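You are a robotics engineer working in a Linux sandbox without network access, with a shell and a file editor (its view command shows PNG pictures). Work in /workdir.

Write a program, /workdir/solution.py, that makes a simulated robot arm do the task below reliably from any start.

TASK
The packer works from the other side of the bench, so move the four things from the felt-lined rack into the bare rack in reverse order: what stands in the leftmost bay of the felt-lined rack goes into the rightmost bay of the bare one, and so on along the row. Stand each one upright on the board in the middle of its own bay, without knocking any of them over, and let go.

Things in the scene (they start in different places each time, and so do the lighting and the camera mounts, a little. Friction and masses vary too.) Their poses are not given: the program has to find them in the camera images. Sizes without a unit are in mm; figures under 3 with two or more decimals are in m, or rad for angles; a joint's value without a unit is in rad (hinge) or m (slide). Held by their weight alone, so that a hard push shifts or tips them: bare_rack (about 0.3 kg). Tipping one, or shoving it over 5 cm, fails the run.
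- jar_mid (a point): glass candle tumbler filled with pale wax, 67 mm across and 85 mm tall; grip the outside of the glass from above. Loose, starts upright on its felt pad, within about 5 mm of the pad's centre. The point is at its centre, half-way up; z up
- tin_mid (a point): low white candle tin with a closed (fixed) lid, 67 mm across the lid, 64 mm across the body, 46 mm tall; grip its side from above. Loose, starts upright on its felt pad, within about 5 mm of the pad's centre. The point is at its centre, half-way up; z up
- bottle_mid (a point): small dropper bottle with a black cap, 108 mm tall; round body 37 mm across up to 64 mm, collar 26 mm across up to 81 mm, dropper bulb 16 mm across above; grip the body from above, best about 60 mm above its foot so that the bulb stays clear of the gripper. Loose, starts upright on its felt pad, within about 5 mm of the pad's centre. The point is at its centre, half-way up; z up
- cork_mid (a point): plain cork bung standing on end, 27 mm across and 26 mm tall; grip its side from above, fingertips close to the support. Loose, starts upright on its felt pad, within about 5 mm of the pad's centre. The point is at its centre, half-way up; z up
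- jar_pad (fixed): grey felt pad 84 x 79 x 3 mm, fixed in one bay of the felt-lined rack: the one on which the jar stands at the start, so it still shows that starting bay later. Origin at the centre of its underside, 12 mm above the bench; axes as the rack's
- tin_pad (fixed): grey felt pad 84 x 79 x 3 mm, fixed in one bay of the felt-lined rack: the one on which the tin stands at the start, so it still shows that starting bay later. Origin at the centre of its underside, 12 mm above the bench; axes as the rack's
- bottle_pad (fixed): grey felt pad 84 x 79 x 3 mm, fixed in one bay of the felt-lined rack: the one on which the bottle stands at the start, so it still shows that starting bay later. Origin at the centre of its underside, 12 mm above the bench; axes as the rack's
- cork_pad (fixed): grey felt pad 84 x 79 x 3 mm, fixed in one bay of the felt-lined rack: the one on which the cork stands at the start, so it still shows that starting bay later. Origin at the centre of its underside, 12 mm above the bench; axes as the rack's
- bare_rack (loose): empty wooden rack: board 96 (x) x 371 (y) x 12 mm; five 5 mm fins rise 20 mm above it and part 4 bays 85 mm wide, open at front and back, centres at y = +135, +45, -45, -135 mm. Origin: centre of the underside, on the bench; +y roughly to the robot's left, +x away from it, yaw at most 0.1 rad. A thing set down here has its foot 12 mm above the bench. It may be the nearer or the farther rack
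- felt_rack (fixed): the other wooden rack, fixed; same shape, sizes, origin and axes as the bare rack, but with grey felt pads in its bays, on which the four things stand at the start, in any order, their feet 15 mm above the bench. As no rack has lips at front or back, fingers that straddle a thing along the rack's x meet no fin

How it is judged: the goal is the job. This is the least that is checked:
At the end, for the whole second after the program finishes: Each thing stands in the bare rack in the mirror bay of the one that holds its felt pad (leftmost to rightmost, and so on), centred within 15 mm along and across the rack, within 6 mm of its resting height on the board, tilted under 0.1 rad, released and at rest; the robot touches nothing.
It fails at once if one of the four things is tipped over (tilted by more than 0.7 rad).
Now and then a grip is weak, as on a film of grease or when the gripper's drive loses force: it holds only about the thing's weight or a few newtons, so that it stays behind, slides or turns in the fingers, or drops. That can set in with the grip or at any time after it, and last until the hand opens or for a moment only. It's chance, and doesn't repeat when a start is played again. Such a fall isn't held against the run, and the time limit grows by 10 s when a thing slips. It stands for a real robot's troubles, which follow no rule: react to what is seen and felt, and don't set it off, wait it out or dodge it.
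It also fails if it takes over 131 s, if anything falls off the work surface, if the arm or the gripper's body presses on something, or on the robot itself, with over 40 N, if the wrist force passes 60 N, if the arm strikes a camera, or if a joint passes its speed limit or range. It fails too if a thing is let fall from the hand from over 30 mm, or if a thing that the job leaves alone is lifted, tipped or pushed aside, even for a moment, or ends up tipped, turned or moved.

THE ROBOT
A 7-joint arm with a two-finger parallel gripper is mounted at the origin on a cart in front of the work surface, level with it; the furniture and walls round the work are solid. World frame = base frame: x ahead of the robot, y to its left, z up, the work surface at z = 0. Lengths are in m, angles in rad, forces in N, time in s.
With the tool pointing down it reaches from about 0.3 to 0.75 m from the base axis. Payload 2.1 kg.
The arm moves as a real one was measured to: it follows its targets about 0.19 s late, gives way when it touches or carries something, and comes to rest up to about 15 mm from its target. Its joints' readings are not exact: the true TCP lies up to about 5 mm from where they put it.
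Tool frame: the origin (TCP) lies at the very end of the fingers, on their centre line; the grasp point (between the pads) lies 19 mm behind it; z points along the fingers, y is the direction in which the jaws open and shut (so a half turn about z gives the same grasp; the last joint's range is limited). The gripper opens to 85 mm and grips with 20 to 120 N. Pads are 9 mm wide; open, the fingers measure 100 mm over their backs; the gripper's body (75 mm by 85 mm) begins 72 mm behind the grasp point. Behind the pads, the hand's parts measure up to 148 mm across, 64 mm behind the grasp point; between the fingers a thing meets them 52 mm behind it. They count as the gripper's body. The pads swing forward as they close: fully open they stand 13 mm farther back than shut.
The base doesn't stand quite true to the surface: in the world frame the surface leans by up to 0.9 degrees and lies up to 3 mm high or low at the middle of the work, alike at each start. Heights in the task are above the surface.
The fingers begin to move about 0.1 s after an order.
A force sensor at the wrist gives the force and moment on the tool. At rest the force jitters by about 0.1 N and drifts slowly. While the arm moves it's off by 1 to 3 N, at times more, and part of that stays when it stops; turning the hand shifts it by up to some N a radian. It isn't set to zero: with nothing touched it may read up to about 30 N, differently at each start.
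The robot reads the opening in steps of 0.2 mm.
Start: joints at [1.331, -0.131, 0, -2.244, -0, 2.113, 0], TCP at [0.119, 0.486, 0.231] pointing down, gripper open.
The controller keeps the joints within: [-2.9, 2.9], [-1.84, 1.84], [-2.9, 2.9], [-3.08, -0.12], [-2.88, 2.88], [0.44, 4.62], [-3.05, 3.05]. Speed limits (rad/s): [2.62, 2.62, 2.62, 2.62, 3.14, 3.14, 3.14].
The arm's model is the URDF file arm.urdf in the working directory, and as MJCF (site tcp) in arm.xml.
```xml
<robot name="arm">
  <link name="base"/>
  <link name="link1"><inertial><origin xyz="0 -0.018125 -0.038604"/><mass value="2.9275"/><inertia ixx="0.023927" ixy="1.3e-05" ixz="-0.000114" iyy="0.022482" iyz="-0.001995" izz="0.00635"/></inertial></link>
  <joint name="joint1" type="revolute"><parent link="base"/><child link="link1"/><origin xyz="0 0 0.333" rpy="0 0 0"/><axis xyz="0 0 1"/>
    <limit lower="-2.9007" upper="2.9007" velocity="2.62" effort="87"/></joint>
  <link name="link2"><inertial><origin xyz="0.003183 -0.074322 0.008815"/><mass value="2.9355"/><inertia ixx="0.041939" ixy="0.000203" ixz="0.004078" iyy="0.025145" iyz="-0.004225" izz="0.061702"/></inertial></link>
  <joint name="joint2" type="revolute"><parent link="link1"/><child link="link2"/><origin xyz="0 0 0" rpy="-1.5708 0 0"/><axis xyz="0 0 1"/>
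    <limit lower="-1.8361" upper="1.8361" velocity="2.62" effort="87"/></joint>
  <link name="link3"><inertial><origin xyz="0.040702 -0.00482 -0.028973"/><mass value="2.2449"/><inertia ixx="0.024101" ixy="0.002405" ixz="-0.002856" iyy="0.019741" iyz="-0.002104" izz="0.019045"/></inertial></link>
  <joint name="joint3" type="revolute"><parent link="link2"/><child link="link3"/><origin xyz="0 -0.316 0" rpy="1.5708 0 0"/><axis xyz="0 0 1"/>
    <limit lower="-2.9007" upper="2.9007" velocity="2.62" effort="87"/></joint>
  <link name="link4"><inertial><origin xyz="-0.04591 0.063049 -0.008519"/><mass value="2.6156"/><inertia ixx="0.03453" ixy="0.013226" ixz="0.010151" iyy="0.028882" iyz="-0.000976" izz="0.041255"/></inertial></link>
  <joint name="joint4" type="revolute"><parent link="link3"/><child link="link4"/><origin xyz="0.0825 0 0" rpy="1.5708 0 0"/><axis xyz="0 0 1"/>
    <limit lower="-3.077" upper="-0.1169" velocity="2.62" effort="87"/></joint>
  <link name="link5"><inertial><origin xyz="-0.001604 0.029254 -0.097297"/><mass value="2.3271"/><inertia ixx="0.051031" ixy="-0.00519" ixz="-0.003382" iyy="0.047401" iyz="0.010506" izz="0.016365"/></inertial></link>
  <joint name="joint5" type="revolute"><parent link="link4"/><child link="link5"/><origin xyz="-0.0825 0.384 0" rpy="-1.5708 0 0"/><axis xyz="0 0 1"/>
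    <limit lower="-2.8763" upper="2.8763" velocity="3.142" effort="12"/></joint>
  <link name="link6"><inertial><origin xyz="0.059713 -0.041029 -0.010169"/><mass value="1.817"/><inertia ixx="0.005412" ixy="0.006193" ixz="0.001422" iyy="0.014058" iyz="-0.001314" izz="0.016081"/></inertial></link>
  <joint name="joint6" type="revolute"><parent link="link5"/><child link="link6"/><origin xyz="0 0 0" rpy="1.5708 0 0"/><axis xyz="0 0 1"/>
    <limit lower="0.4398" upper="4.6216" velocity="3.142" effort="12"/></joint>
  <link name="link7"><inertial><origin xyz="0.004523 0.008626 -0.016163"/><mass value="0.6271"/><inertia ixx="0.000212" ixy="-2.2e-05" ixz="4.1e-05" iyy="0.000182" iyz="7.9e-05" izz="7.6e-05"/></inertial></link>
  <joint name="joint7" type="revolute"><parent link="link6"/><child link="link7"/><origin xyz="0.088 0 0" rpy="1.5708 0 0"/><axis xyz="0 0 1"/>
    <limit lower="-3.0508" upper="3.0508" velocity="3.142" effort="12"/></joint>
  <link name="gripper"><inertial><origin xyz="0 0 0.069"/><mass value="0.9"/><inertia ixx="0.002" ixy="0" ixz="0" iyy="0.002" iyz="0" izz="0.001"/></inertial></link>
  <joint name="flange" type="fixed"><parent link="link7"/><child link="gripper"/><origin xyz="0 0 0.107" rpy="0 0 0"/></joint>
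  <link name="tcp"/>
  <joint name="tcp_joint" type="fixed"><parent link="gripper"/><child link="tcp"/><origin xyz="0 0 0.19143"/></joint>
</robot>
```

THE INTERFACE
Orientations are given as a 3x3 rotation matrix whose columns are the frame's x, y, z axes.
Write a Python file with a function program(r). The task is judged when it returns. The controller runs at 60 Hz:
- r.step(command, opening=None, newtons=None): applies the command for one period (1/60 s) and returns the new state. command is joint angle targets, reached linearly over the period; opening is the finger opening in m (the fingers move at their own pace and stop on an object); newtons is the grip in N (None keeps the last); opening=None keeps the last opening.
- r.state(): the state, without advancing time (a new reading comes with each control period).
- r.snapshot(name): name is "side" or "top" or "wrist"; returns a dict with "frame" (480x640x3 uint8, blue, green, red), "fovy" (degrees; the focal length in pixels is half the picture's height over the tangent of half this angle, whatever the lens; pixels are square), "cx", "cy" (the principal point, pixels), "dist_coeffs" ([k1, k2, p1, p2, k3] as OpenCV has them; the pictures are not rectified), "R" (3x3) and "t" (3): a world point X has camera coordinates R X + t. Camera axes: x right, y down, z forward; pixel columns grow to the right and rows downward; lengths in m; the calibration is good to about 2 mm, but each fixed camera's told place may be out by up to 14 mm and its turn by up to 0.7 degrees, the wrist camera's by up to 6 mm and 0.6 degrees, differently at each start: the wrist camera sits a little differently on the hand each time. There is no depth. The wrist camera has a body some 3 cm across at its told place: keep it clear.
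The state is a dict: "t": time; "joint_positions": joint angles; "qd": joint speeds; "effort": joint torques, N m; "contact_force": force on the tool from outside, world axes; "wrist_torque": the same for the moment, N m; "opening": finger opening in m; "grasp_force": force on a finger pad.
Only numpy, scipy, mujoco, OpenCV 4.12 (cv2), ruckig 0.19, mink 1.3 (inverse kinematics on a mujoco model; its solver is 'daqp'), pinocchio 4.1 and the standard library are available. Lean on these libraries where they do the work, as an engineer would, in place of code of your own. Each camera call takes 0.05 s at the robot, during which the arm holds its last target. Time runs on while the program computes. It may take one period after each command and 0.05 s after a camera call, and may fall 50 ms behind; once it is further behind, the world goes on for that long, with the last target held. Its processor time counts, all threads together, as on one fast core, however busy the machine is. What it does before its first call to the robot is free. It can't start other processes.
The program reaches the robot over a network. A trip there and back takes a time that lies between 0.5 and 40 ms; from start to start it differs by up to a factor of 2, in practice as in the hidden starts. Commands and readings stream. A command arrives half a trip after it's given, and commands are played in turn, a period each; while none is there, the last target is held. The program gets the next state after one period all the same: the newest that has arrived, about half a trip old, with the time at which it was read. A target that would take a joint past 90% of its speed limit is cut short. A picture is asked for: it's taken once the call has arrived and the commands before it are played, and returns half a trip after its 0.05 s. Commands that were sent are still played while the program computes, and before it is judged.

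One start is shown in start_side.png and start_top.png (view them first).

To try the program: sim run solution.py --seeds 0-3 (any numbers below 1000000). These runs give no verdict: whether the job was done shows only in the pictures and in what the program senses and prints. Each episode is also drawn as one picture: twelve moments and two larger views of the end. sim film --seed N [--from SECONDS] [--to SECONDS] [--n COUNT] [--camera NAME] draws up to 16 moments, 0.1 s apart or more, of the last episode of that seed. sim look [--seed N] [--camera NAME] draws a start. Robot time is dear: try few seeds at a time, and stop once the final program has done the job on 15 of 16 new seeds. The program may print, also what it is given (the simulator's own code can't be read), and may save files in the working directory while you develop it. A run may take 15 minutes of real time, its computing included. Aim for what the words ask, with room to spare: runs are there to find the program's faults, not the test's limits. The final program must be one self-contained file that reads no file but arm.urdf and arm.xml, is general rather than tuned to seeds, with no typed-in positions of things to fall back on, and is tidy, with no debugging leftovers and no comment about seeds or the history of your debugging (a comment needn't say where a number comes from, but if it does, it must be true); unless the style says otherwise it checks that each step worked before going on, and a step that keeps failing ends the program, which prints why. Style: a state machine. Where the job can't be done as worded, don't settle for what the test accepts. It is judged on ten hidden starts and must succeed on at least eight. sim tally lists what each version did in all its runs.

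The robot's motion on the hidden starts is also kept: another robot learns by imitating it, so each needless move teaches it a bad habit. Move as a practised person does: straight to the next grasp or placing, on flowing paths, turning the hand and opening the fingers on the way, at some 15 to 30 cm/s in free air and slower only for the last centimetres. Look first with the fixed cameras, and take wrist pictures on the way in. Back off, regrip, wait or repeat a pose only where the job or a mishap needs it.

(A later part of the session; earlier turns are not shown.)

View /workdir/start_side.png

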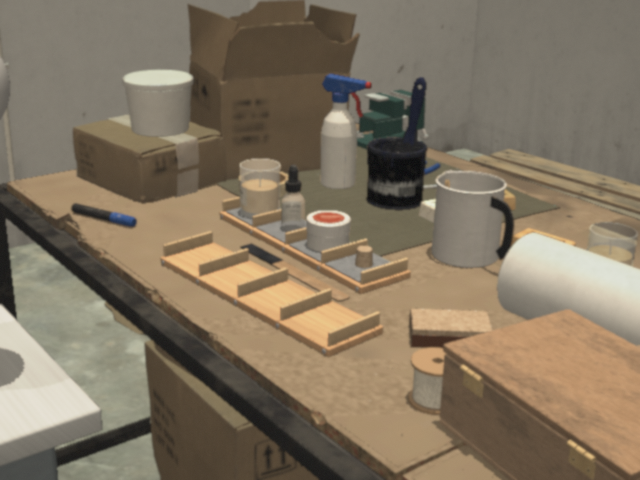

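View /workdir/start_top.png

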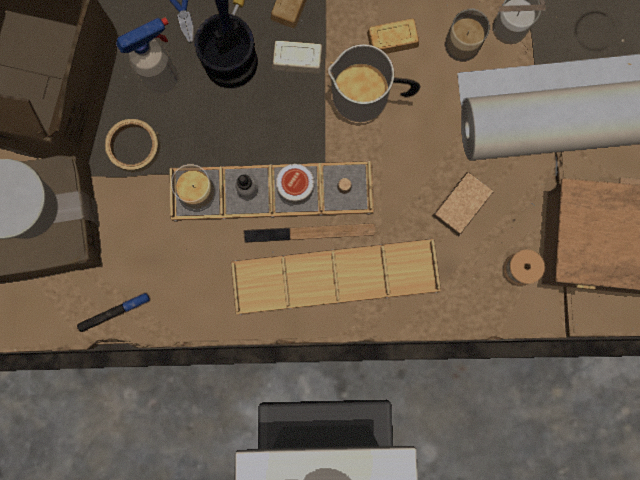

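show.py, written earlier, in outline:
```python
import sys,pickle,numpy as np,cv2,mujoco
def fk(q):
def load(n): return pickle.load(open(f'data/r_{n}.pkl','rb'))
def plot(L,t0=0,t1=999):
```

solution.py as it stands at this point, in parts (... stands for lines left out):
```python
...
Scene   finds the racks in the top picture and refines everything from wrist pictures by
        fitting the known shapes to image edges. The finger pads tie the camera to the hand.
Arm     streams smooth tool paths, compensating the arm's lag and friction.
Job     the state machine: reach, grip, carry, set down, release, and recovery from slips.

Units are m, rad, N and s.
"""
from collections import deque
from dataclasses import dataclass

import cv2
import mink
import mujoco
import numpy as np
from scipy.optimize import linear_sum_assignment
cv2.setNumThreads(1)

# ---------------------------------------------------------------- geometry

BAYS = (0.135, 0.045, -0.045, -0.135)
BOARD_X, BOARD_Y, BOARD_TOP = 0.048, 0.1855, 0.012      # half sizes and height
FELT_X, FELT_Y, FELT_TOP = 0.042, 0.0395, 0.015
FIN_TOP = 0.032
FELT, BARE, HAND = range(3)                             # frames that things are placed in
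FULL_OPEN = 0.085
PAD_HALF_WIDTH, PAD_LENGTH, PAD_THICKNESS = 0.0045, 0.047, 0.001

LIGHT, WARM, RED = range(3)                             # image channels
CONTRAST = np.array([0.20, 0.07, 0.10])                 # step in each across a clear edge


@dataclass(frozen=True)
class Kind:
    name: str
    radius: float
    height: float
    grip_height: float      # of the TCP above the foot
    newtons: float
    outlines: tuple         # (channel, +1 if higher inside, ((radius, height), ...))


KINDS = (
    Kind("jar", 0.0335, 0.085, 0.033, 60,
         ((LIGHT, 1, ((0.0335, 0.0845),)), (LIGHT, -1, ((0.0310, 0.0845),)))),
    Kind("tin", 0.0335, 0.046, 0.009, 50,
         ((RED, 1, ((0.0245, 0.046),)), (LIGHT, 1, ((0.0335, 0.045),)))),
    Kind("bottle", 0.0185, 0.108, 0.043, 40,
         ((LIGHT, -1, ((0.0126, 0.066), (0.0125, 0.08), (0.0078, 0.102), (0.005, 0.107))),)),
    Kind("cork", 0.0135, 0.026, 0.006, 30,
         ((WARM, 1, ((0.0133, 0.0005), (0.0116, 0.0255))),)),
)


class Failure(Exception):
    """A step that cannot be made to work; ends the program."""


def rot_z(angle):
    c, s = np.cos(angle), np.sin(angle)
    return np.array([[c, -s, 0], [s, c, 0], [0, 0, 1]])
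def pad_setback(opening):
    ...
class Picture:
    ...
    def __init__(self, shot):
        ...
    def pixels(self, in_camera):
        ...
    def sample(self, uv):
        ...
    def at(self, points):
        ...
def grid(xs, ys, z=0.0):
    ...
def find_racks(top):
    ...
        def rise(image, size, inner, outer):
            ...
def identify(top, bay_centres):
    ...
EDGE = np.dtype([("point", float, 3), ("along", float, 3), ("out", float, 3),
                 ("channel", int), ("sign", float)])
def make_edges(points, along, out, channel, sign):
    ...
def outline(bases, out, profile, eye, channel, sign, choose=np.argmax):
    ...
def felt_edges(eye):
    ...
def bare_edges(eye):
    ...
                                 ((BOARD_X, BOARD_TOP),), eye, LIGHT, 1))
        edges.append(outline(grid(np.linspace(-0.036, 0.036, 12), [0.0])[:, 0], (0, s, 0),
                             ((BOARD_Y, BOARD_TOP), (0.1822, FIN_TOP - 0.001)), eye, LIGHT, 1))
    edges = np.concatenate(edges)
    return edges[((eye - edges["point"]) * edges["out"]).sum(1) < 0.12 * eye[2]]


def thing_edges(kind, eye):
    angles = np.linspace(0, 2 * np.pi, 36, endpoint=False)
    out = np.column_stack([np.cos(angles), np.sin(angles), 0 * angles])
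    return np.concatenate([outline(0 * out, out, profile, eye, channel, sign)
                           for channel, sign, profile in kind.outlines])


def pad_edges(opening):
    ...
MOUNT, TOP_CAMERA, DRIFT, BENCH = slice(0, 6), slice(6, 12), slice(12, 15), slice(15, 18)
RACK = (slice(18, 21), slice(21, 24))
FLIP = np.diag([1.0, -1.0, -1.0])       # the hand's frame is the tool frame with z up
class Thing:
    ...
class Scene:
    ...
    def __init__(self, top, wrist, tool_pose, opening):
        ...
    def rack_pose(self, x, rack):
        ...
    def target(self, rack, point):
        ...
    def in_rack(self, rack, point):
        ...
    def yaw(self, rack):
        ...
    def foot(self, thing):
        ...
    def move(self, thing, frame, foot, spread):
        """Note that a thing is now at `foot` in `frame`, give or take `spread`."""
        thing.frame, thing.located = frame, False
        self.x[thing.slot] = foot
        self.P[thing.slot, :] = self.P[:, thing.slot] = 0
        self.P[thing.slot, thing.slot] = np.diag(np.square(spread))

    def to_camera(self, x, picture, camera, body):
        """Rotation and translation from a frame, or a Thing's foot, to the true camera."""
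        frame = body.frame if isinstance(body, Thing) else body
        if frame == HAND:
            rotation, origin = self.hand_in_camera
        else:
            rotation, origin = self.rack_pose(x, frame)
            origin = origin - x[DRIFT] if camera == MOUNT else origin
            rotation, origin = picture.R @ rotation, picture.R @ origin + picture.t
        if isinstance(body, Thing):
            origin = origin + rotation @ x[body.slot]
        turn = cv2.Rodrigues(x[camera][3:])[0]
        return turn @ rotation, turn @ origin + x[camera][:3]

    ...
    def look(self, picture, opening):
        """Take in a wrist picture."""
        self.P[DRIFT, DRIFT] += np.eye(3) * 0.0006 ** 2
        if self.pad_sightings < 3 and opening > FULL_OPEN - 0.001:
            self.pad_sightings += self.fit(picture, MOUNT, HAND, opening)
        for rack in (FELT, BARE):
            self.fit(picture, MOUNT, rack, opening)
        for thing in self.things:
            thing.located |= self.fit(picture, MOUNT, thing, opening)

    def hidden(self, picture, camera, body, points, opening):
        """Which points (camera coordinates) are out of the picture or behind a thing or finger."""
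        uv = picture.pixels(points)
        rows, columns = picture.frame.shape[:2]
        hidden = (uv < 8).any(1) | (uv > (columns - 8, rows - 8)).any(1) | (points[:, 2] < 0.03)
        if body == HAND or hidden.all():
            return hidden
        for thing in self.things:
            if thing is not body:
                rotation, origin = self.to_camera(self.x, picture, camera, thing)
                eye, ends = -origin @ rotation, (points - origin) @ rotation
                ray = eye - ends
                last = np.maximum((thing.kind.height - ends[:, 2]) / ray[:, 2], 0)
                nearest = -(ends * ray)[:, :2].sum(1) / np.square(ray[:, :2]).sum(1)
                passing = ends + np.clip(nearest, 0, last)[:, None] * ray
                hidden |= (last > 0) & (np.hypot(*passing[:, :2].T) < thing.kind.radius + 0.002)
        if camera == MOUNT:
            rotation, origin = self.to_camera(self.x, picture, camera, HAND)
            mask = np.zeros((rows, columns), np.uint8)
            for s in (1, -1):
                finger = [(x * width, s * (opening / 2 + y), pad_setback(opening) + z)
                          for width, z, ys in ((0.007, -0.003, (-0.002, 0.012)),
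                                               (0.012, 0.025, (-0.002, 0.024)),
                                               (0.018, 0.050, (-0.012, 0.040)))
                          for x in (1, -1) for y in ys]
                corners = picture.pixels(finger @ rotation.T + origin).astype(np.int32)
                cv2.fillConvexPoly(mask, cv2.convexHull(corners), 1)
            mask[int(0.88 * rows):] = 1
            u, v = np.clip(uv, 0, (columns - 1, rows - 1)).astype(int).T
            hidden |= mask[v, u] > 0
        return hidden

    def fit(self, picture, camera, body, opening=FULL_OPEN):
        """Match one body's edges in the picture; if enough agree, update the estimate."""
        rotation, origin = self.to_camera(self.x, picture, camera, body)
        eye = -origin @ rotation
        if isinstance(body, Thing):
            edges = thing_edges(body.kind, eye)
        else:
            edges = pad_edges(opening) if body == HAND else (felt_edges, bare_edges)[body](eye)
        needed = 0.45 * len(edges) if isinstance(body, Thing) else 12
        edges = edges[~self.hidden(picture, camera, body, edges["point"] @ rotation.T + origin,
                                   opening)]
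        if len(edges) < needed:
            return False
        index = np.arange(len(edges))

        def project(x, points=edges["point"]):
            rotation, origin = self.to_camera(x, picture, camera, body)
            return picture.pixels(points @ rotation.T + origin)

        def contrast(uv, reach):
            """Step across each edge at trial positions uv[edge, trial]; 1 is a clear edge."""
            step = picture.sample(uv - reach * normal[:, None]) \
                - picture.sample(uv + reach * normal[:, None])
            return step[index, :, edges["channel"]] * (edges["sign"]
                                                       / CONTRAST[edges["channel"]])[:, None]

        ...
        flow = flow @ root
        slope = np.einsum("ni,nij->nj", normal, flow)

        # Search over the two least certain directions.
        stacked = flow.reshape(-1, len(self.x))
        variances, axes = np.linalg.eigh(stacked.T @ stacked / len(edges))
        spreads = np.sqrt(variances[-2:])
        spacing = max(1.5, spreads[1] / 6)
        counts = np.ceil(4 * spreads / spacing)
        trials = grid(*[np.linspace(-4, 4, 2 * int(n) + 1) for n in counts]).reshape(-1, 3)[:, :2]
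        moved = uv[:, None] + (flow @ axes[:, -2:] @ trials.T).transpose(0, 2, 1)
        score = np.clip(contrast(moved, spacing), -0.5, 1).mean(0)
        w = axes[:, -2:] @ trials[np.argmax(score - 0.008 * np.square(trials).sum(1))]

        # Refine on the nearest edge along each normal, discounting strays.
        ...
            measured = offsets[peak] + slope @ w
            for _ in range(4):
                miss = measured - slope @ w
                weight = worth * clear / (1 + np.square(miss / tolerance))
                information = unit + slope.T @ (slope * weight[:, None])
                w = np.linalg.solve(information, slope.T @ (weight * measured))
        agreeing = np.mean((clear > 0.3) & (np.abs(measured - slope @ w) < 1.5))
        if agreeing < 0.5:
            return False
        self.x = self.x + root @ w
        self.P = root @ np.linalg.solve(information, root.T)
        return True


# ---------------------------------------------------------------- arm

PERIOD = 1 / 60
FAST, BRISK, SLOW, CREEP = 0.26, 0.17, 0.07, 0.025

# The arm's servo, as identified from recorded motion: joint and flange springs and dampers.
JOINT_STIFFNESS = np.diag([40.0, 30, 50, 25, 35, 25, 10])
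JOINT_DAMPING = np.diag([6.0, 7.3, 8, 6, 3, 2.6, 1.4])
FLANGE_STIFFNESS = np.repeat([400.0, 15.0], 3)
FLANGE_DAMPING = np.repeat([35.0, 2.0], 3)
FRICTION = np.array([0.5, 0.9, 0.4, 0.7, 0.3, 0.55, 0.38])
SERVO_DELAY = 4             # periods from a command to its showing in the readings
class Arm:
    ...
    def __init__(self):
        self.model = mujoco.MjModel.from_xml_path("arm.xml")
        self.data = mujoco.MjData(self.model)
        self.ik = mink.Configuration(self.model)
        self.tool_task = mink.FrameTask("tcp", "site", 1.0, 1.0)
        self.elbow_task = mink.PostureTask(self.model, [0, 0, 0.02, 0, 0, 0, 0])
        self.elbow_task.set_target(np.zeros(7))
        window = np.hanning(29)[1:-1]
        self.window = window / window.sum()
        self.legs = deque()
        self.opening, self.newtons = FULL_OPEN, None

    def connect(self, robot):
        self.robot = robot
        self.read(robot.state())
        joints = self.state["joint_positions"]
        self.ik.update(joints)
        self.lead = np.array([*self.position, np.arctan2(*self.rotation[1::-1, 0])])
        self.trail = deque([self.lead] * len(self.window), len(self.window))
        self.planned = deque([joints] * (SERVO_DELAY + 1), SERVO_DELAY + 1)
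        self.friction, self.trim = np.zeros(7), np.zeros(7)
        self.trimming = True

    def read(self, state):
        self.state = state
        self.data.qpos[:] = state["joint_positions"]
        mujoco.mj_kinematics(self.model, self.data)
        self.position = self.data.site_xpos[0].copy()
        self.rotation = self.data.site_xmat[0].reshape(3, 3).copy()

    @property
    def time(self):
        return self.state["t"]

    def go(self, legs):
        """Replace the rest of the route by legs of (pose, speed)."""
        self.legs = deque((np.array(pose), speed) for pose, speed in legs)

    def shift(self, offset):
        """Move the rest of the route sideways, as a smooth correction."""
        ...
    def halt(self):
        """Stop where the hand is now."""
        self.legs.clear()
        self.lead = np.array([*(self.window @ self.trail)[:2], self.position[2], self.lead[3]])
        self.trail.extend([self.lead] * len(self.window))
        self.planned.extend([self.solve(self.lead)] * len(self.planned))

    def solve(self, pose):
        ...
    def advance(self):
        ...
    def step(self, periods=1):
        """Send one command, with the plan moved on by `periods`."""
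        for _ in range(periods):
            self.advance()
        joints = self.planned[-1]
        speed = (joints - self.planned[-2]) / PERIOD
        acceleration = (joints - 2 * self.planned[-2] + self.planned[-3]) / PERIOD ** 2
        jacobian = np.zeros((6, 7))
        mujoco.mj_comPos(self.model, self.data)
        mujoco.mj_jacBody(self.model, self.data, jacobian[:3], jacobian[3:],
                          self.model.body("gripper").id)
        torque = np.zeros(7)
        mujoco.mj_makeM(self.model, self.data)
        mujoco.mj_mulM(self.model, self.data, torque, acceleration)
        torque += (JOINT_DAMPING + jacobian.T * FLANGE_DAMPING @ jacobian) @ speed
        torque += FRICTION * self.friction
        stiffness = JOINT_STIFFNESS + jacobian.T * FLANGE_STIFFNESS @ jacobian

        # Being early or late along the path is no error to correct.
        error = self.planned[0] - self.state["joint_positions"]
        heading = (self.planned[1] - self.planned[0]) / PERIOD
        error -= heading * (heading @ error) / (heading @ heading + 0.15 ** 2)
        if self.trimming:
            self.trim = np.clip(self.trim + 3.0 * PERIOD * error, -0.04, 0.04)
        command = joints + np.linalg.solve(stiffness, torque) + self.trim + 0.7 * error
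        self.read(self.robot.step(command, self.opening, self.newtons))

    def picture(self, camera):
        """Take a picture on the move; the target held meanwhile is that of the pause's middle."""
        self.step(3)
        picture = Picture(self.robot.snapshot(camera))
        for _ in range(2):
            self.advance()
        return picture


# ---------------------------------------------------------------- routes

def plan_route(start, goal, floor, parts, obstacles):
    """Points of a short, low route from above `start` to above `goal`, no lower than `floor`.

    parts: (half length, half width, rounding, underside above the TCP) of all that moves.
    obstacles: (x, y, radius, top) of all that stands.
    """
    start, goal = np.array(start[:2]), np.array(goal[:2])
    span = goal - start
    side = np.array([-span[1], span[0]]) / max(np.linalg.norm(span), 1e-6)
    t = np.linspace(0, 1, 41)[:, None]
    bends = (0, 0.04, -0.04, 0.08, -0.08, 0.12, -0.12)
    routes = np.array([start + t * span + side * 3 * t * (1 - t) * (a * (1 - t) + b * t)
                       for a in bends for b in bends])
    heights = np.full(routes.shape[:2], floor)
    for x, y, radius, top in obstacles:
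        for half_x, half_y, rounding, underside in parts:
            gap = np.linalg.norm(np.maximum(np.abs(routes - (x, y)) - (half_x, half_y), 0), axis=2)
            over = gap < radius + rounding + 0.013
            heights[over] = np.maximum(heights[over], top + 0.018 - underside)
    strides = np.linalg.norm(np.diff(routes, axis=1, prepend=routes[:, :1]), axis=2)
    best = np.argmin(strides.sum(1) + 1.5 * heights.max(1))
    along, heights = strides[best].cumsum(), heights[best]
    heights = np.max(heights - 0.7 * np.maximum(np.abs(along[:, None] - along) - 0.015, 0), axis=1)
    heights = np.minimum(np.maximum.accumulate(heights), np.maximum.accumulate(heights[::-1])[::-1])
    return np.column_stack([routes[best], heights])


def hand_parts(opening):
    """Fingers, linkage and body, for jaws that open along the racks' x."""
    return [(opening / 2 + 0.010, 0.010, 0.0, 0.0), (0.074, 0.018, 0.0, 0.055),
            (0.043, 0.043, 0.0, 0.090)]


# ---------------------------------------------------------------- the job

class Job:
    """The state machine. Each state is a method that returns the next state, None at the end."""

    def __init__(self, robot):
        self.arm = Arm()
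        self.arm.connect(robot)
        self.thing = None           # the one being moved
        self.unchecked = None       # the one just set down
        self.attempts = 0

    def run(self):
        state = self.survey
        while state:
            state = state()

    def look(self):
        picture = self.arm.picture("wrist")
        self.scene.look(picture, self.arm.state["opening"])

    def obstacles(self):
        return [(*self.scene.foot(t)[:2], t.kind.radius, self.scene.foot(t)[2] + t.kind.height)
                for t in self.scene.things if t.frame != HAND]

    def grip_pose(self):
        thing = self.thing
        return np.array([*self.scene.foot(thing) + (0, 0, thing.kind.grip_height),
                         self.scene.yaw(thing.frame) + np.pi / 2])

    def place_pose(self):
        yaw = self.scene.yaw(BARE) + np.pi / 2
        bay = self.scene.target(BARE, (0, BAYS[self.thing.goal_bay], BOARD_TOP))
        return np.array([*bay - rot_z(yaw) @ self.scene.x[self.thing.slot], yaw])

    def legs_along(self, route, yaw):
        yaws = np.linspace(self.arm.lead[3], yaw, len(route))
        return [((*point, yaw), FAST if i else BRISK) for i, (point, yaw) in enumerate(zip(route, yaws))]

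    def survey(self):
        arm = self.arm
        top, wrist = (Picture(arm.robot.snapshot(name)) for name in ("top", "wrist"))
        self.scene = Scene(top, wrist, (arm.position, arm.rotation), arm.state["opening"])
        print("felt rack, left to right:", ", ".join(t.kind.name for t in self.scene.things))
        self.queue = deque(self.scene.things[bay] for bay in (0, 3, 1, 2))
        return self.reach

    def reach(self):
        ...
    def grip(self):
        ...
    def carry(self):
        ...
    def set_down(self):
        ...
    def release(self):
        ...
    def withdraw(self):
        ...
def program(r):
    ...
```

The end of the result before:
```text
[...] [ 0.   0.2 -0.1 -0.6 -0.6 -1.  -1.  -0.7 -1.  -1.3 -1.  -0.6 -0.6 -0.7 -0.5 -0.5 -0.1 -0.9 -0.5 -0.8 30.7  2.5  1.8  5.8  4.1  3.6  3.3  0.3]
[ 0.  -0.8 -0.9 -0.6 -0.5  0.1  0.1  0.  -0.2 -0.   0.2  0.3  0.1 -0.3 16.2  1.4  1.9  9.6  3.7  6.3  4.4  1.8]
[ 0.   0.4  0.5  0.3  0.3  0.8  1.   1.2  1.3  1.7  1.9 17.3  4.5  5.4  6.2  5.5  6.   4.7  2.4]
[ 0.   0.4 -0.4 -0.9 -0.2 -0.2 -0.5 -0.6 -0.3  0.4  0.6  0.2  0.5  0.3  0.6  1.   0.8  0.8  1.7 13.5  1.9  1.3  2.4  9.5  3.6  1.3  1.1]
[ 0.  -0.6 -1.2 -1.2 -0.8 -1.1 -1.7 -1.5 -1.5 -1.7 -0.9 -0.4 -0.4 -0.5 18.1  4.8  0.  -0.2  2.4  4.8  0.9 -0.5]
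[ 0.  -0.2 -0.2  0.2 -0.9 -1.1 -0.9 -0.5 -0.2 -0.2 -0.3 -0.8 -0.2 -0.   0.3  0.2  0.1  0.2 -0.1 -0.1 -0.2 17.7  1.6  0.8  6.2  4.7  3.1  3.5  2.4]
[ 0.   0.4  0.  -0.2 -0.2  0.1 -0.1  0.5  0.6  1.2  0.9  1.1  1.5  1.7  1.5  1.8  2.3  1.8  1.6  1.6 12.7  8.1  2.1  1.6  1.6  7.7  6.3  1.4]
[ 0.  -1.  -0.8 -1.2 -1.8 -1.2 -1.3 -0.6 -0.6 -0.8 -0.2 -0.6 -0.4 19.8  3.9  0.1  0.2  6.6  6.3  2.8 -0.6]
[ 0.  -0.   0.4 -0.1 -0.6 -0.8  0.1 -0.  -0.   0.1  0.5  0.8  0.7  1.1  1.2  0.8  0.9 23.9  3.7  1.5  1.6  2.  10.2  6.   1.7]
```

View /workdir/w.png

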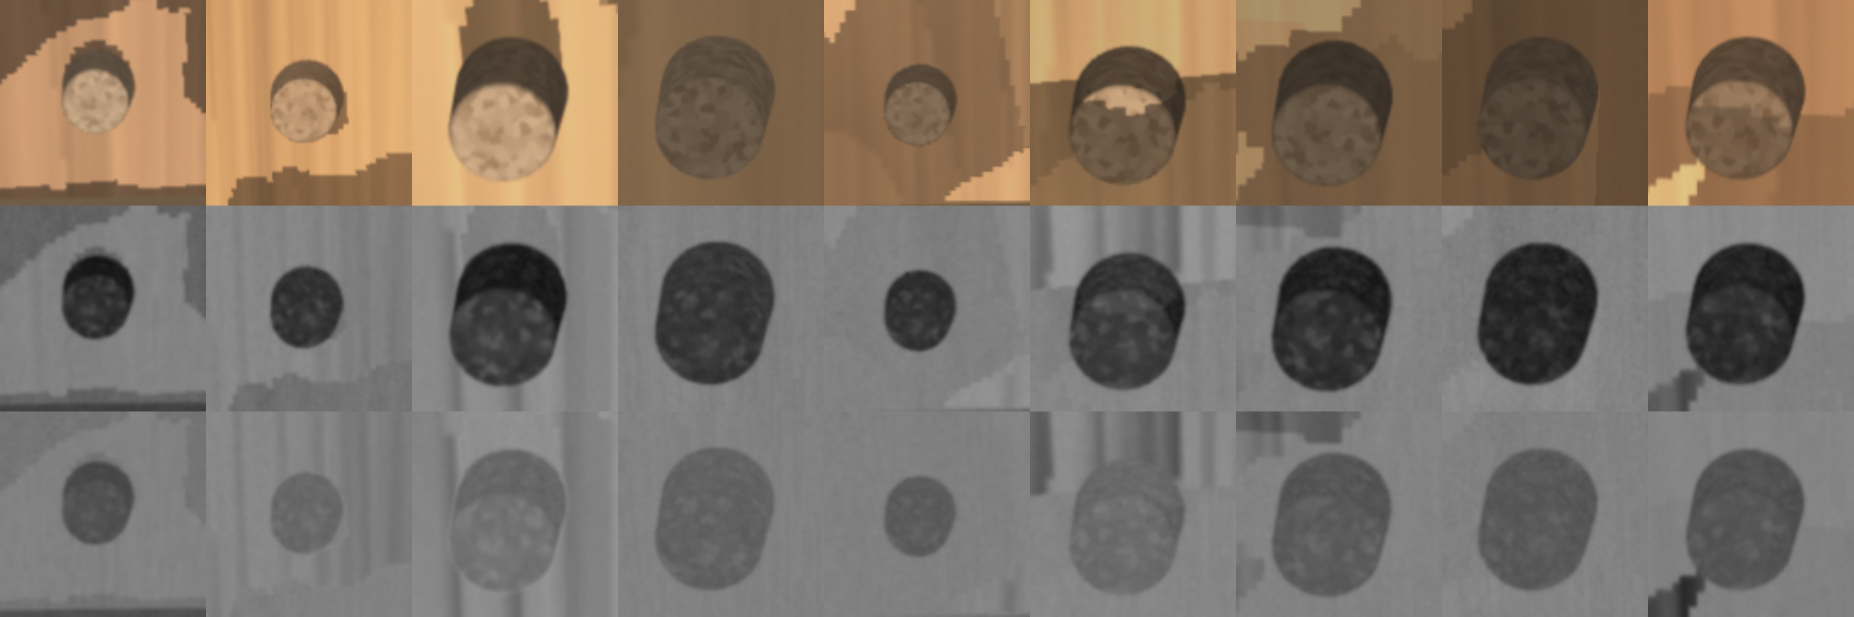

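```bash
cd /workdir; cat > t6.py <<'E'
from show import *
import re
mx={}
for n in ['e39d335']+re.findall(r'LOG (\w+)',open('o1.txt').read()):
    L=load(n);st=L['states']+[(999,'')];F=np.array([x[2]['contact_force'] for x in L['steps']]);T=np.array([x[2]['t'] for x in L['steps']])
    v=np.array([0]*5+[np.linalg.norm(np.median(F[i-2:i+1],0)-np.median(F[max(i-40,0):i+1],0)) for i in range(5,len(F))])
    for i,(t,s) in enumerate(st[:-1]):
        k=(T>t+.25)&(T<st[i+1][0])
        if k.any(): mx.setdefault(s,[]).append(v[k].max())
for s in mx: print(s,np.sort(mx[s])[-8:])
E
python t6.py
python - <<'E'
s=open('p1.py').read()
a=s.index("    outlines: tuple");b=s.index("class Failure")
s=s[:a]+'''    looks: tuple            # ways it may look, each a tuple of outlines, these being
    #                         (channel, +1 if higher inside, ((radius, height), ...))


CORK_SHAPE = ((0.0133, 0.0005), (0.0116, 0.0255))
KINDS = (
    Kind("jar", 0.0335, 0.085, 0.028, 60,
         (((LIGHT, 1, ((0.0335, 0.0845),)), (LIGHT, -1, ((0.0310, 0.0845),))),)),
    Kind("tin", 0.0335, 0.046, 0.009, 50,
         (((RED, 1, ((0.0245, 0.046),)),),)),
    Kind("bottle", 0.0185, 0.108, 0.043, 40,
         (((LIGHT, -1, ((0.0126, 0.066), (0.0125, 0.08), (0.0078, 0.102), (0.005, 0.107))),),)),
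    Kind("cork", 0.0135, 0.026, 0.006, 30,
         (((WARM, 1, CORK_SHAPE),), ((WARM, -1, CORK_SHAPE),), ((LIGHT, 1, CORK_SHAPE[1:]),))),
)


'''+s[b:]
s=s.replace("def thing_edges(kind, eye):","def thing_edges(outlines, eye):").replace("in kind.outlines]","in outlines]").replace("0.20, 0.07, 0.10","0.20, 0.06, 0.10")
s=s.replace("FIN_TOP = 0.032\n","FINS, FIN_TOP = (0.18, 0.09, 0.0, -0.09, -0.18), 0.032\n")
open('p1.py','w').write(s)

s=open('p2.py').read()
a=s.index("    def fit(self");b=s.index("        index = np.arange(len(edges))")
s=s[:a]+'''    def fit(self, picture, camera, body, opening=FULL_OPEN):
        """Look for a rack, the pads or a Thing; if it is found, update the estimate."""
        rotation, origin = self.to_camera(self.x, picture, camera, body)
        eye = -origin @ rotation
        if isinstance(body, Thing):
            models = [thing_edges(outlines, eye) for outlines in body.kind.looks]
            needed, quorum = len(models[0]) * (0.25 if body.frame == HAND else 0.45), 0.65
        else:
            models = [pad_edges(opening) if body == HAND else (felt_edges, bare_edges)[body](eye)]
            needed, quorum = 12, 0.55
        for edges in models:
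            points = edges["point"] @ rotation.T + origin
            edges = edges[~self.hidden(picture, camera, body, points, opening)]
            if len(edges) >= needed and self.match(picture, camera, body, edges, quorum):
                return True
        return False

    def match(self, picture, camera, body, edges, quorum):
        """Fit the estimate to the picture's edges, provided the share `quorum` of them agree."""
'''+s[b:]
s=s.replace("if agreeing < 0.5:","if agreeing < quorum:").replace("spacing = max(1.5, spreads[1] / 6)","spacing = np.clip(spreads[1] / 6, 1.5, 3.0)").replace("counts = np.ceil(4 * spreads / spacing)","counts = np.minimum(np.ceil(4 * spreads / spacing), 60)")
s=s.replace('''        for thing in self.things:
            thing.located |= self.fit(picture, MOUNT, thing, opening)
''','''        for thing in self.things:
            if thing.frame != HAND:
                thing.located |= self.fit(picture, MOUNT, thing, opening)

    def look_in_hand(self, picture, thing, opening, slide):
        """Measure the held thing, which may have slid by about `slide`; False if it isn't seen."""
        self.move(thing, HAND, self.x[thing.slot], (0.001, 0.001, slide))
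        return self.fit(picture, MOUNT, thing, opening)
''')
s=s.replace('''    def to_camera(''','''    def stand(self, thing, point, spread):
        """Note that a thing stands at about this point, on whatever lies under it."""
        rack, foot = self.ground(point)
        self.move(thing, rack, foot, (spread, spread, 0.0005 + spread / 5))

    def ground(self, point):
        """The nearer rack and, in its frame, the spot on felt, board or bench under a point."""
        rack = min((FELT, BARE), key=lambda r: abs(self.in_rack(r, point)[0]))
        x, y, _ = self.in_rack(rack, point)
        on_rack = abs(x) < BOARD_X and abs(y) < BOARD_Y
        return rack, np.array([x, y, (FELT_TOP, BOARD_TOP)[rack] if on_rack else 0.0])

    def to_camera(''')
open('p2.py','w').write(s)

s=open('p3.py').read()
s=s.replace("FAST, BRISK, SLOW, CREEP = 0.26, 0.17, 0.07, 0.025","FAST, BRISK, LIFT, SLOW, CREEP = 0.26, 0.18, 0.12, 0.07, 0.022")
s=s.replace("        self.trimming = True\n","").replace("        if self.trimming:\n            self.trim","        self.trim")
s=s.replace("        self.legs = deque()\n        self.opening","        self.legs = deque()\n        self.forces = deque(maxlen=40)\n        self.opening")
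s=s.replace("        self.state = state\n","        self.state = state\n        self.forces.append(state[\"contact_force\"])\n")
s=s.replace('''    def go(self, legs):''','''    @property
    def moving(self):
        return bool(self.legs) or self.trail[0] is not self.lead

    def bumped(self):
        """Whether the wrist feels a push well beyond the sensor's errors in motion."""
        forces = np.array(self.forces)
        return np.linalg.norm(np.median(forces[-3:], 0) - np.median(forces, 0)) > 9.0

    def touched_down(self):
        """Whether the wrist has just felt support from below; for creeping speed."""
        lifts = np.array(self.forces)[-12:, 2]
        return lifts[-1] > np.median(lifts) + 3.0

    def go(self, legs):''')
s=s.replace("np.array([*(self.window @ self.trail)[:2], self.position[2], self.lead[3]])","np.array([*self.position, (self.window @ self.trail)[3]])")
s=s.replace('''    def picture(self, camera):''','''    def run_until(self, done, seconds):
        """Step until done() or for this long; returns whether it is done."""
        end = self.time + seconds
        while not done():
            if self.time > end:
                return False
            self.step()
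        return True

    def picture(self, camera):''')
a=s.index("def plan_route")
s=s[:a]+'''def hand_parts(opening):
    """Fingers, linkage and body, each as (half x, half y, rounding, underside above the TCP)."""
    return [(0.010, opening / 2 + 0.010, 0.0, 0.0), (0.018, 0.074, 0.0, 0.055),
            (0.043, 0.043, 0.0, 0.090)]


def gap(points, yaws, part, obstacle):
    """Level distance from a part of the hand at these places to an obstacle (x, y, radius, top)."""
    dx, dy = np.moveaxis(points - obstacle[:2], -1, 0)
    c, s = np.cos(yaws), np.sin(yaws)
    return np.hypot(np.maximum(np.abs(c * dx + s * dy) - part[0], 0),
                    np.maximum(np.abs(c * dy - s * dx) - part[1], 0)) - part[2] - obstacle[2]


def plan_route(start, goal, floor, parts, obstacles):
    """Poses on a short, low curve from above `start` to above `goal`, no lower than `floor`."""
    span = goal[:2] - start[:2]
    side = np.array([-span[1], span[0]]) / max(np.linalg.norm(span), 0.1)
    t = np.linspace(0, 1, 41)[:, None]
    yaws = np.linspace(start[3], goal[3], len(t))
    bends = (0, 0.04, -0.04, 0.08, -0.08, 0.12, -0.12)
    routes = np.array([start[:2] + t * span + side * 3 * t * (1 - t) * (a * (1 - t) + b * t)
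                       for a in bends for b in bends])
    heights = np.full(routes.shape[:2], floor)
    for obstacle in obstacles:
        for part in parts:
            over = gap(routes, yaws, part, obstacle) < 0.013
            heights[over] = np.maximum(heights[over], obstacle[3] + 0.018 - part[3])
    strides = np.linalg.norm(np.diff(routes, axis=1, prepend=routes[:, :1]), axis=2)
    best = np.argmin(strides.sum(1) + 1.5 * heights.max(1))

    # Ramp up to and down from each obstacle, in a single arch.
    along = strides[best].cumsum()
    ramps = 0.7 * np.maximum(np.abs(along[:, None] - along) - 0.015, 0)
    heights = np.max(heights[best] - ramps, axis=1)
    heights = np.minimum(np.maximum.accumulate(heights), np.maximum.accumulate(heights[::-1])[::-1])
    return np.column_stack([routes[best], heights, yaws])


def raised(pose, height):
    return pose + (0, 0, height, 0)
'''
open('p3.py','w').write(s)
E
cat > p4.py <<'E'


# ---------------------------------------------------------------- the job

ORDER = (0, 3, 1, 2)        # of the felt bays: each starts near where the last one ends
ATTEMPTS = 6                # mishaps allowed with any one thing
CENTRED = 0.009             # a thing farther than this from its bay's middle is set down anew
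LOOKOUT = 0.17              # height of the TCP for a wide wrist view


class Job:
    """The state machine. Each state is a method that returns the next state, None at the end.

    survey -> reach -> grip -> carry -> set_down -> release -> reach ... -> withdraw
    After a mishap: steady -> let_go -> regrip or search, which lead back into the cycle.
    """

    def __init__(self, robot):
        self.arm = Arm()
        self.arm.connect(robot)
        self.scene = None
        self.queue = deque()        # things yet to be moved, the current one first
        self.unchecked = None       # the thing just set down, until it is seen in its bay
        self.mishaps = Counter()
        self.turn = 0.0             # of the hand, from square to the rack, for the next grip
        self.firm_opening = self.firm_force = 0.0

    def run(self):
        state = self.survey
        while state:
            #STATE
            state = state()

    # -- helpers

    @property
    def thing(self):
        return self.queue[0]

    def mishap(self, what, remedy):
        name = self.thing.kind.name
        print(f"{self.arm.time:.1f} s, {name}: {what}")
        self.mishaps[name] += 1
        if self.mishaps[name] > ATTEMPTS:
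            raise Failure(f"the {name} keeps going wrong; last: {what}")
        return remedy

    def look(self):
        self.scene.look(self.arm.picture("wrist"), self.arm.state["opening"])

    def top_of(self, thing):
        return self.scene.foot(thing)[2] + thing.kind.height

    def obstacles(self, but=None):
        return [(*self.scene.foot(t)[:2], t.kind.radius, self.top_of(t))
                for t in self.scene.things if t.frame != HAND and t is not but]

    def wide_opening(self):
        return min(FULL_OPEN, 2 * self.thing.kind.radius + 0.026)

    def distance_to(self, pose):
        return np.linalg.norm(self.arm.position[:2] - pose[:2])

    def grip_pose(self):
        """Round the current thing, with the fingertips above the racks' boards."""
        x, y, z = self.scene.x[self.thing.slot]
        z = max(z + self.thing.kind.grip_height, FELT_TOP)
        return np.array([*self.scene.target(self.thing.frame, (x, y, z)),
                         self.scene.yaw(self.thing.frame) + np.pi / 2 + self.turn])

    def place_pose(self):
        yaw = self.scene.yaw(BARE) + np.pi / 2
        bay = self.scene.target(BARE, (0, BAYS[self.thing.goal_bay], BOARD_TOP))
        return np.array([*bay - rot_z(yaw) @ self.scene.x[self.thing.slot], yaw])

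    def held_foot(self):
        return self.arm.position + self.arm.rotation @ FLIP @ self.scene.x[self.thing.slot]

    def in_its_bay(self, thing):
        x, y, _ = self.scene.in_rack(BARE, self.scene.foot(thing))
        return thing.located and max(abs(x), abs(y - BAYS[thing.goal_bay])) < CENTRED

    def check_placed(self):
        """Look at the thing just set down; if it isn't in its bay, it becomes the current one."""
        placed, self.unchecked = self.unchecked, None
        self.look()
        #NOTE
        if not self.in_its_bay(placed):
            self.queue.appendleft(placed)
            return False
        return True

    def open_round_thing(self):
        arm = self.arm
        arm.opening = self.wide_opening()
        clear = 2 * self.thing.kind.radius + 0.005
        if not arm.run_until(lambda: arm.state["opening"] > clear, 3.0):
            raise Failure("the gripper does not open")

    def free_turn(self):
        """The least turn of the hand at which it clears the fins and the other things."""
        self.turn = 0.0
        pose = self.grip_pose()
        fins = [self.scene.target(rack, (x, y, FIN_TOP)) for rack in (FELT, BARE) for y in FINS
                for x in np.linspace(-BOARD_X, BOARD_X, 13)]
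        obstacles = self.obstacles(but=self.thing) + [(x, y, 0.003, z) for x, y, z in fins]
        turns = np.array([0, 0.3, -0.3, 0.6, -0.6, 0.9, -0.9, 1.2, -1.2, -1.57])
        room = np.min([np.full(len(turns), 0.005)]
                      + [gap(pose[:2], pose[3] + turns, part, obstacle)
                         for part in hand_parts(self.wide_opening()) for obstacle in obstacles
                         if obstacle[3] + 0.004 > pose[2] + part[3]], axis=0)
        if room.max() < -0.002:
            raise Failure(f"there is no room for the fingers round the {self.thing.kind.name}")
        return turns[room.argmax()]

    # -- the cycle

    def survey(self):
        """Find the racks, and what stands in which bay."""
        arm = self.arm
        for tries_left in (2, 1, 0):
            top, wrist = (Picture(arm.robot.snapshot(name)) for name in ("top", "wrist"))
            try:
                self.scene = Scene(top, wrist, (arm.position, arm.rotation), arm.state["opening"])
                break
            except Failure:
                if not tries_left:
                    raise
        print("felt rack, left to right:", ", ".join(t.kind.name for t in self.scene.things))
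        self.queue.extend(self.scene.things[bay] for bay in ORDER)
        return self.reach

    def reach(self):
        """Go over and down round the current thing, correcting by wrist pictures on the way."""
        arm, thing = self.arm, self.thing
        goal, opening = self.grip_pose(), self.wide_opening()
        if any(t.located for t in self.scene.things):
            route = plan_route(arm.lead, goal, max(self.top_of(thing) + 0.025, 0.085),
                               hand_parts(max(opening, arm.opening)), self.obstacles())
            legs = [(route[0], BRISK)] + [(pose, FAST) for pose in route[1:]]
            looks = deque((0.06, 0.01) if self.distance_to(goal) > 0.06 else (0.01,))
        else:
            legs = [((*goal[:2], LOOKOUT, goal[3]), FAST)]
            looks = deque((0.13, 0.07, 0.015))
        arm.go(legs + [(raised(goal, 0.012), BRISK), (goal, SLOW)])
        start = arm.time
        while arm.legs or (arm.moving and np.linalg.norm(arm.position - goal[:3]) > 0.003):
            arm.step()
            if arm.time > start + 0.3 and arm.bumped():
                arm.halt()
                return self.mishap("the hand met something on the way in", self.search)
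            if self.unchecked:
                if arm.position[2] < self.top_of(self.unchecked) + 0.005:
                    continue
                if not self.check_placed():
                    return self.mishap("not seen in the middle of its bay", self.search)
                arm.opening = opening
            elif looks and self.distance_to(goal) < looks[0]:
                looks.popleft()
                self.look()
                if not looks and not thing.located:
                    arm.halt()
                    return self.mishap("not seen where it was expected", self.search)
                if not looks:
                    arm.opening = opening
            else:
                continue
            arm.shift(self.grip_pose() - goal)
            goal = self.grip_pose()
        return self.grip

    def grip(self):
        """Close the fingers, and check that they stop firmly at the thing's width."""
        arm, thing = self.arm, self.thing
        arm.opening, arm.newtons = 0.0, thing.kind.newtons
        start, openings = arm.time, deque(maxlen=5)
        while arm.time < start + 0.25 or (np.ptp(openings) > 0.0003 and arm.time < start + 2):
            arm.step()
            openings.append(arm.state["opening"])
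        self.firm_opening, self.firm_force = arm.state["opening"], arm.state["grasp_force"]
        if not -0.009 < self.firm_opening - 2 * thing.kind.radius < 0.003:
            self.open_round_thing()
            return self.mishap("the fingers did not close on it", self.search)
        x, _, z = FLIP @ arm.rotation.T @ (self.scene.foot(thing) - arm.position)
        self.scene.move(thing, HAND, (x, 0, z), (0.001, 0.001, 0.001))
        self.turn = 0.0
        if self.firm_force < 0.6 * thing.kind.newtons:
            return self.mishap("the grip is weak", self.let_go)
        return self.carry

    def carry(self):
        """Lift the thing over the fins and bring it just above its bay, watching it in the hand."""
        arm, scene, thing = self.arm, self.scene, self.thing
        start, goal = arm.lead, self.place_pose()
        foot_z = scene.x[thing.slot][2]
        parts = hand_parts(2 * thing.kind.radius) + [(0, 0, thing.kind.radius, foot_z)]
        fin_top = max(scene.target(rack, (0, 0, FIN_TOP))[2] for rack in (FELT, BARE))
        route = plan_route(start, goal, fin_top + 0.016 - foot_z, parts, self.obstacles())
        arm.go([(route[0], LIFT)] + [(pose, FAST) for pose in route[1:]]
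               + [(raised(goal, 0.009), BRISK), (raised(goal, -0.009), CREEP)])
        scene.look_in_hand(arm.picture("wrist"), thing, arm.state["opening"], 0.0015)
        foot_z = scene.x[thing.slot][2]
        next_look, aimed, began = None, False, arm.time

        while arm.legs and (self.distance_to(goal) > 0.02 or not aimed
                            or arm.position[2] > goal[2] + 0.009):
            arm.step()
            leaving = self.distance_to(start) < 0.006 and not aimed
            if arm.state["opening"] < self.firm_opening - 0.0015:
                return self.mishap("it is slipping out of the fingers", self.steady)
            if arm.time > began + 0.3 and arm.bumped():
                if aimed and self.distance_to(goal) < 0.005:
                    break
                return self.mishap("a bump while carrying it", self.steady)
            if arm.state["grasp_force"] < 0.7 * self.firm_force:
                if leaving:
                    return self.mishap("the grip went weak", self.steady)
                arm.newtons = 2 * thing.kind.newtons

            if next_look is None and arm.position[2] > start[2] + 0.007:
                next_look = arm.time
            aiming = not aimed and self.distance_to(goal) < 0.04 and next_look is not None
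            if aiming or (not aimed and next_look is not None and arm.time >= next_look):
                picture = arm.picture("wrist")
                next_look = arm.time + 0.35
                scene.look_in_hand(picture, thing, arm.state["opening"], 0.008)
                slid = foot_z - scene.x[thing.slot][2]
                #SLID
                if slid > (0.004 if leaving else 0.010):
                    return self.mishap(f"it slid {1000 * slid:.0f} mm in the fingers", self.steady)
                if aiming:
                    scene.look(picture, arm.state["opening"])
                    aimed = True
                arm.shift(self.place_pose() - goal)
                goal = self.place_pose()
        return self.set_down

    def set_down(self):
        """Creep down until the board is felt."""
        arm = self.arm
        arm.run_until(lambda: arm.touched_down() or not arm.moving, 3.0)
        felt = arm.touched_down()
        arm.halt()
        #DOWN
        if not felt:
            return self.mishap("no touch on the board was felt", self.let_go)
        return self.release

    def release(self):
        foot = self.held_foot()
        self.open_round_thing()
        self.scene.stand(self.thing, foot, 0.003)
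        self.unchecked = self.queue.popleft()
        return self.reach if self.queue else self.withdraw

    def withdraw(self):
        """Rise clear of the last thing and check it."""
        arm = self.arm
        if self.unchecked:
            arm.go([((*arm.lead[:2], self.top_of(self.unchecked) + 0.05, arm.lead[3]), BRISK)])
            arm.run_until(lambda: not arm.moving, 3.0)
            if not self.check_placed():
                return self.mishap("not seen in the middle of its bay", self.search)
        print("done: each thing was seen standing in its mirror bay")
        return None

    # -- recovery

    def steady(self):
        """Stop and see where the thing is: carry on if it hangs in the hand away from any bay."""
        arm, scene, thing = self.arm, self.scene, self.thing
        arm.halt()
        arm.run_until(lambda: False, 0.2)
        if arm.state["opening"] < 0.008:
            return self.let_go
        seen = scene.look_in_hand(arm.picture("wrist"), thing, arm.state["opening"], 0.012)
        if not seen and arm.state["opening"] < self.firm_opening - 0.003:
            return self.let_go
        rack, spot = scene.ground(self.held_foot())
        hanging = self.held_foot()[2] - scene.target(rack, spot)[2]
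        in_a_bay = abs(spot[0]) < BOARD_X - thing.kind.radius / 2 \
            and np.abs(spot[1] - BAYS).min() < 0.041 - thing.kind.radius
        if hanging > 0.006 and not in_a_bay:
            self.firm_opening, self.firm_force = arm.state["opening"], arm.state["grasp_force"]
            return self.carry
        if hanging > 0.002:
            arm.go([(raised(arm.lead, min(0.0, 0.008 - hanging)), SLOW),
                    (raised(arm.lead, -hanging - 0.003), CREEP)])
            arm.run_until(lambda: arm.touched_down() or not arm.moving, 4.0)
            arm.halt()
        return self.let_go

    def let_go(self):
        """Open the hand; take the thing again at once if it stands between the fingers."""
        arm, scene, thing = self.arm, self.scene, self.thing
        foot = self.held_foot()
        self.open_round_thing()
        arm.run_until(lambda: False, 0.15)
        scene.stand(thing, foot, 0.003)
        self.look()
        if thing.located and self.distance_to(self.grip_pose()) < 0.005 \
                and not self.in_its_bay(thing):
            return self.regrip
        return self.search

    def regrip(self):
        arm = self.arm
        goal = self.grip_pose()
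        self.turn = arm.lead[3] - goal[3]
        arm.go([(self.grip_pose(), SLOW)])
        arm.run_until(lambda: not arm.moving or arm.bumped()
                      or np.linalg.norm(arm.position - goal[:3]) < 0.002, 3.0)
        if arm.bumped():
            arm.halt()
            return self.mishap("the hand met something on the way in", self.search)
        return self.grip

    def search(self):
        """Rise and look for the current thing, first where it was last known and then round it."""
        arm, scene, thing = self.arm, self.scene, self.thing
        last, yaw = scene.foot(thing), scene.yaw(FELT) + np.pi / 2
        arm.go([((*arm.lead[:2], max(arm.lead[2], LOOKOUT - 0.02), arm.lead[3]), BRISK)])
        for offset in ((0, 0, 0), (0, -0.08, 0), (0, 0.08, 0), (-0.07, 0, 0), (0.07, 0, 0)):
            spot = last + offset
            arm.go([*arm.legs, ((spot[0], spot[1] + 0.03, LOOKOUT, yaw), BRISK)])
            arm.run_until(lambda: not arm.moving, 6.0)
            picture = arm.picture("wrist")
            for spread in (0.004, 0.02):
                scene.stand(thing, spot, spread)
                scene.look(picture, arm.state["opening"])
                if thing.located:
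                    scene.stand(thing, scene.foot(thing), 0.004)
                    scene.look(picture, arm.state["opening"])
                if not thing.located:
                    continue
                if self.in_its_bay(thing):
                    self.queue.popleft()
                    self.turn = 0.0
                    return self.reach if self.queue else self.withdraw
                self.turn = self.free_turn()
                arm.opening = self.wide_opening()
                return self.reach
        raise Failure(f"the {thing.kind.name} is not seen standing; it may have fallen over")


def program(r):
    try:
        Job(r).run()
    except Failure as failure:
        print("stopped:", failure)
E
sed -i 's/^from collections import deque/from collections import Counter, deque/' p1.py
cat > mk.py <<'E'
import re
s=''.join(open(f'p{i}.py').read() for i in (1,2,3,4))
open('solution.py','w').write(re.sub(r'(?m)^ *#[A-Z]+\n','',s))
for k,v in dict(DBG='DBG[-1].append((body.kind.name if isinstance(body,Thing) else ["felt","bare","hand"][body], project(self.x + root @ w), (clear > 0.3) & (np.abs(measured - slope @ w) < 1.5), agreeing, np.linalg.norm(w), self.x + root @ w))',
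 STATE='JOB[:]=[self];LOG["states"].append((self.arm.time,state.__name__))',
 NOTE='print("  ",placed.kind.name,"placed",placed.located,np.round(1e3*(self.scene.x[placed.slot]-(0,BAYS[placed.goal_bay],BOARD_TOP)),1),INFO);INFO.clear()',
 SLID='INFO.append(round(float(slid)*1e3,1))',
 DOWN='INFO.append("hand %s down %s"%(np.round(1e3*self.scene.x[self.thing.slot],1),np.round(1e3*(arm.position-self.place_pose()[:3]),1)))').items(): s=s.replace('#'+k+'\n',v+'\n')
open('dev.py','w').write(s+open('rec.py').read()+'INFO=[]\n')
E
python mk.py; sim run dev.py --seeds 10-13 | tee o2.txt
```

```text
reach [3.7 3.7 3.8 3.8 3.8 4.  4.1 4.3]
grip [3.5 3.7 3.7 4.  4.  4.1 4.4 4.5]
carry [4.2 4.3 4.4 4.4 4.5 4.5 4.7 4.8]
set_down [0.8 1.2 2.9]
withdraw [1.9 2.1 2.1 2.3 2.3 2.4 2.5 2.5]
release [0.2]
seed 10: ran (25.71 s, 1.1 s of it while the program computed)
  peaks (forces smoothed over 0.04 s; joint_speed as a share of its limit): {'wrist_N': 10.03, 'joint_speed': 0.42}
  printed:
    felt rack, left to right: tin, bottle, cork, jar
       tin placed True [1.8 1.1 1. ] [-0.3, -0.4, -0.7, -0.8, -1.0, -0.8, 'hand [ 1.1  0.2 -7.3] down [ 0.4 -0.   3.7]']
       jar placed True [ 2.1 -0.7  2.2] [0.0, 0.0, 0.0, 0.0, 0.0, 'hand [  0.3   0.  -29.9] down [-0.6 -0.7  2.1]']
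    14.7 s, bottle: the grip went weak
       bottle placed True [ 3.2 -0.4  0.2] [0.0, 0.1, 0.2, 0.2, 'hand [ -1.8   0.3 -44.5] down [ 0.8 -0.5  2.1]']
       cork placed True [ 1.   0.7 -0.1] [0.3, 0.3, 0.3, 0.1, 'hand [ 0.2 -0.2 -5. ] down [-1.1 -0.   3. ]']
    done: each thing was seen standing in its mirror bay
    LOG c3d1961
seed 11: ran (25.35 s, 1.19 s of it while the program computed)
  peaks (forces smoothed over 0.04 s; joint_speed as a share of its limit): {'wrist_N': 9.28, 'joint_speed': 0.39}
  printed:
    felt rack, left to right: tin, bottle, jar, cork
       tin placed True [-0.   0.  -0.9] [-0.1, -0.3, -0.2, -0.2, -0.2, -0.3, -0.3, 'hand [ 2.3 -0.1 -7.1] down [0.1 0.9 1. ]']
       cork placed True [-1.3 -1.5 -1.1] [-0.8, -1.4, -0.8, -1.5, 'hand [-2.3 -0.3 -5.4] down [-1.2 -0.6 -3.9]']
       bottle placed True [-0.   3.9 -0.4] [0.0, 0.0, 0.0, 0.0, 0.0, 'hand [  2.4   0.2 -41.6] down [-0.2  0.8  0.8]']
       jar placed True [-0.8 -2.  -0.1] [0.0, 0.0, 0.0, 'hand [ -0.2   0.  -29.8] down [ 0.2 -0.1 -3.5]']
    done: each thing was seen standing in its mirror bay
    LOG c5392cd
seed 12: ran (24.17 s, 1.34 s of it while the program computed)
  peaks (forces smoothed over 0.04 s; joint_speed as a share of its limit): {'wrist_N': 9.32, 'joint_speed': 0.43}
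  printed:
    felt rack, left to right: jar, tin, bottle, cork
       jar placed True [4.1 0.2 2.6] [0.0, 0.0, 0.0, 0.0, 0.0, 'hand [ -0.2   0.  -29.5] down [ 0.  -0.5  3.5]']
       cork placed True [ 0.9 -1.2  0.3] [-0.4, -0.4, -0.4, -0.4, -0.8, -0.8, 'hand [ 1.  -0.2 -4.9] down [-0.4 -0.6  4.6]']
       tin placed True [2.4 0.9 1.3] [-0.7, -1.0, -0.9, -0.6, 'hand [ 1.3  0.4 -8.5] down [-1.1 -0.   3.6]']
       bottle placed True [ 3.1  0.3 -0.3] [0.0, 0.0, 0.0, 0.0, 'hand [  0.9   0.  -43.7] down [-0.2 -0.9  2.5]']
    done: each thing was seen standing in its mirror bay
    LOG afcaf24
seed 13: ran (24.52 s, 0.66 s of it while the program computed)
  peaks (forces smoothed over 0.04 s; joint_speed as a share of its limit): {'wrist_N': 19.63, 'joint_speed': 0.44}
  printed:
    felt rack, left to right: jar, tin, bottle, cork
       jar placed True [2.6 2.8 1.3] [0.0, 0.0, 0.0, 0.0, 0.0, 'hand [ -0.5   0.  -29.2] down [-0.3  1.   1. ]']
    9.0 s, cork: the grip went weak
       cork placed True [ 1.1 -1.3 -0.1] [-0.1, -0.1, -0.1, -0.3, -0.3, 'hand [-0.  -0.1 -5. ] down [0.2 0.3 1.4]']
       tin placed True [2.  2.9 0.4] [-0.6, -0.7, -0.7, -0.6, 'hand [ 0.7  0.3 -7.9] down [-1.4  1.1  5.9]']
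       bottle placed True [ 2.4  0.6 -0.3] [0.0, -0.1, -0.2, 'hand [  0.4   0.6 -43.1] down [-0.4  0.   2.2]']
    done: each thing was seen standing in its mirror bay
    LOG c2b3c09
seed 10 drawn, picture: /workdir/pics/film_29_10.png
seed 11 drawn, picture: /workdir/pics/film_29_11.png
seed 12 drawn, picture: /workdir/pics/film_29_12.png
seed 13 drawn, picture: /workdir/pics/film_29_13.png
4 run
```

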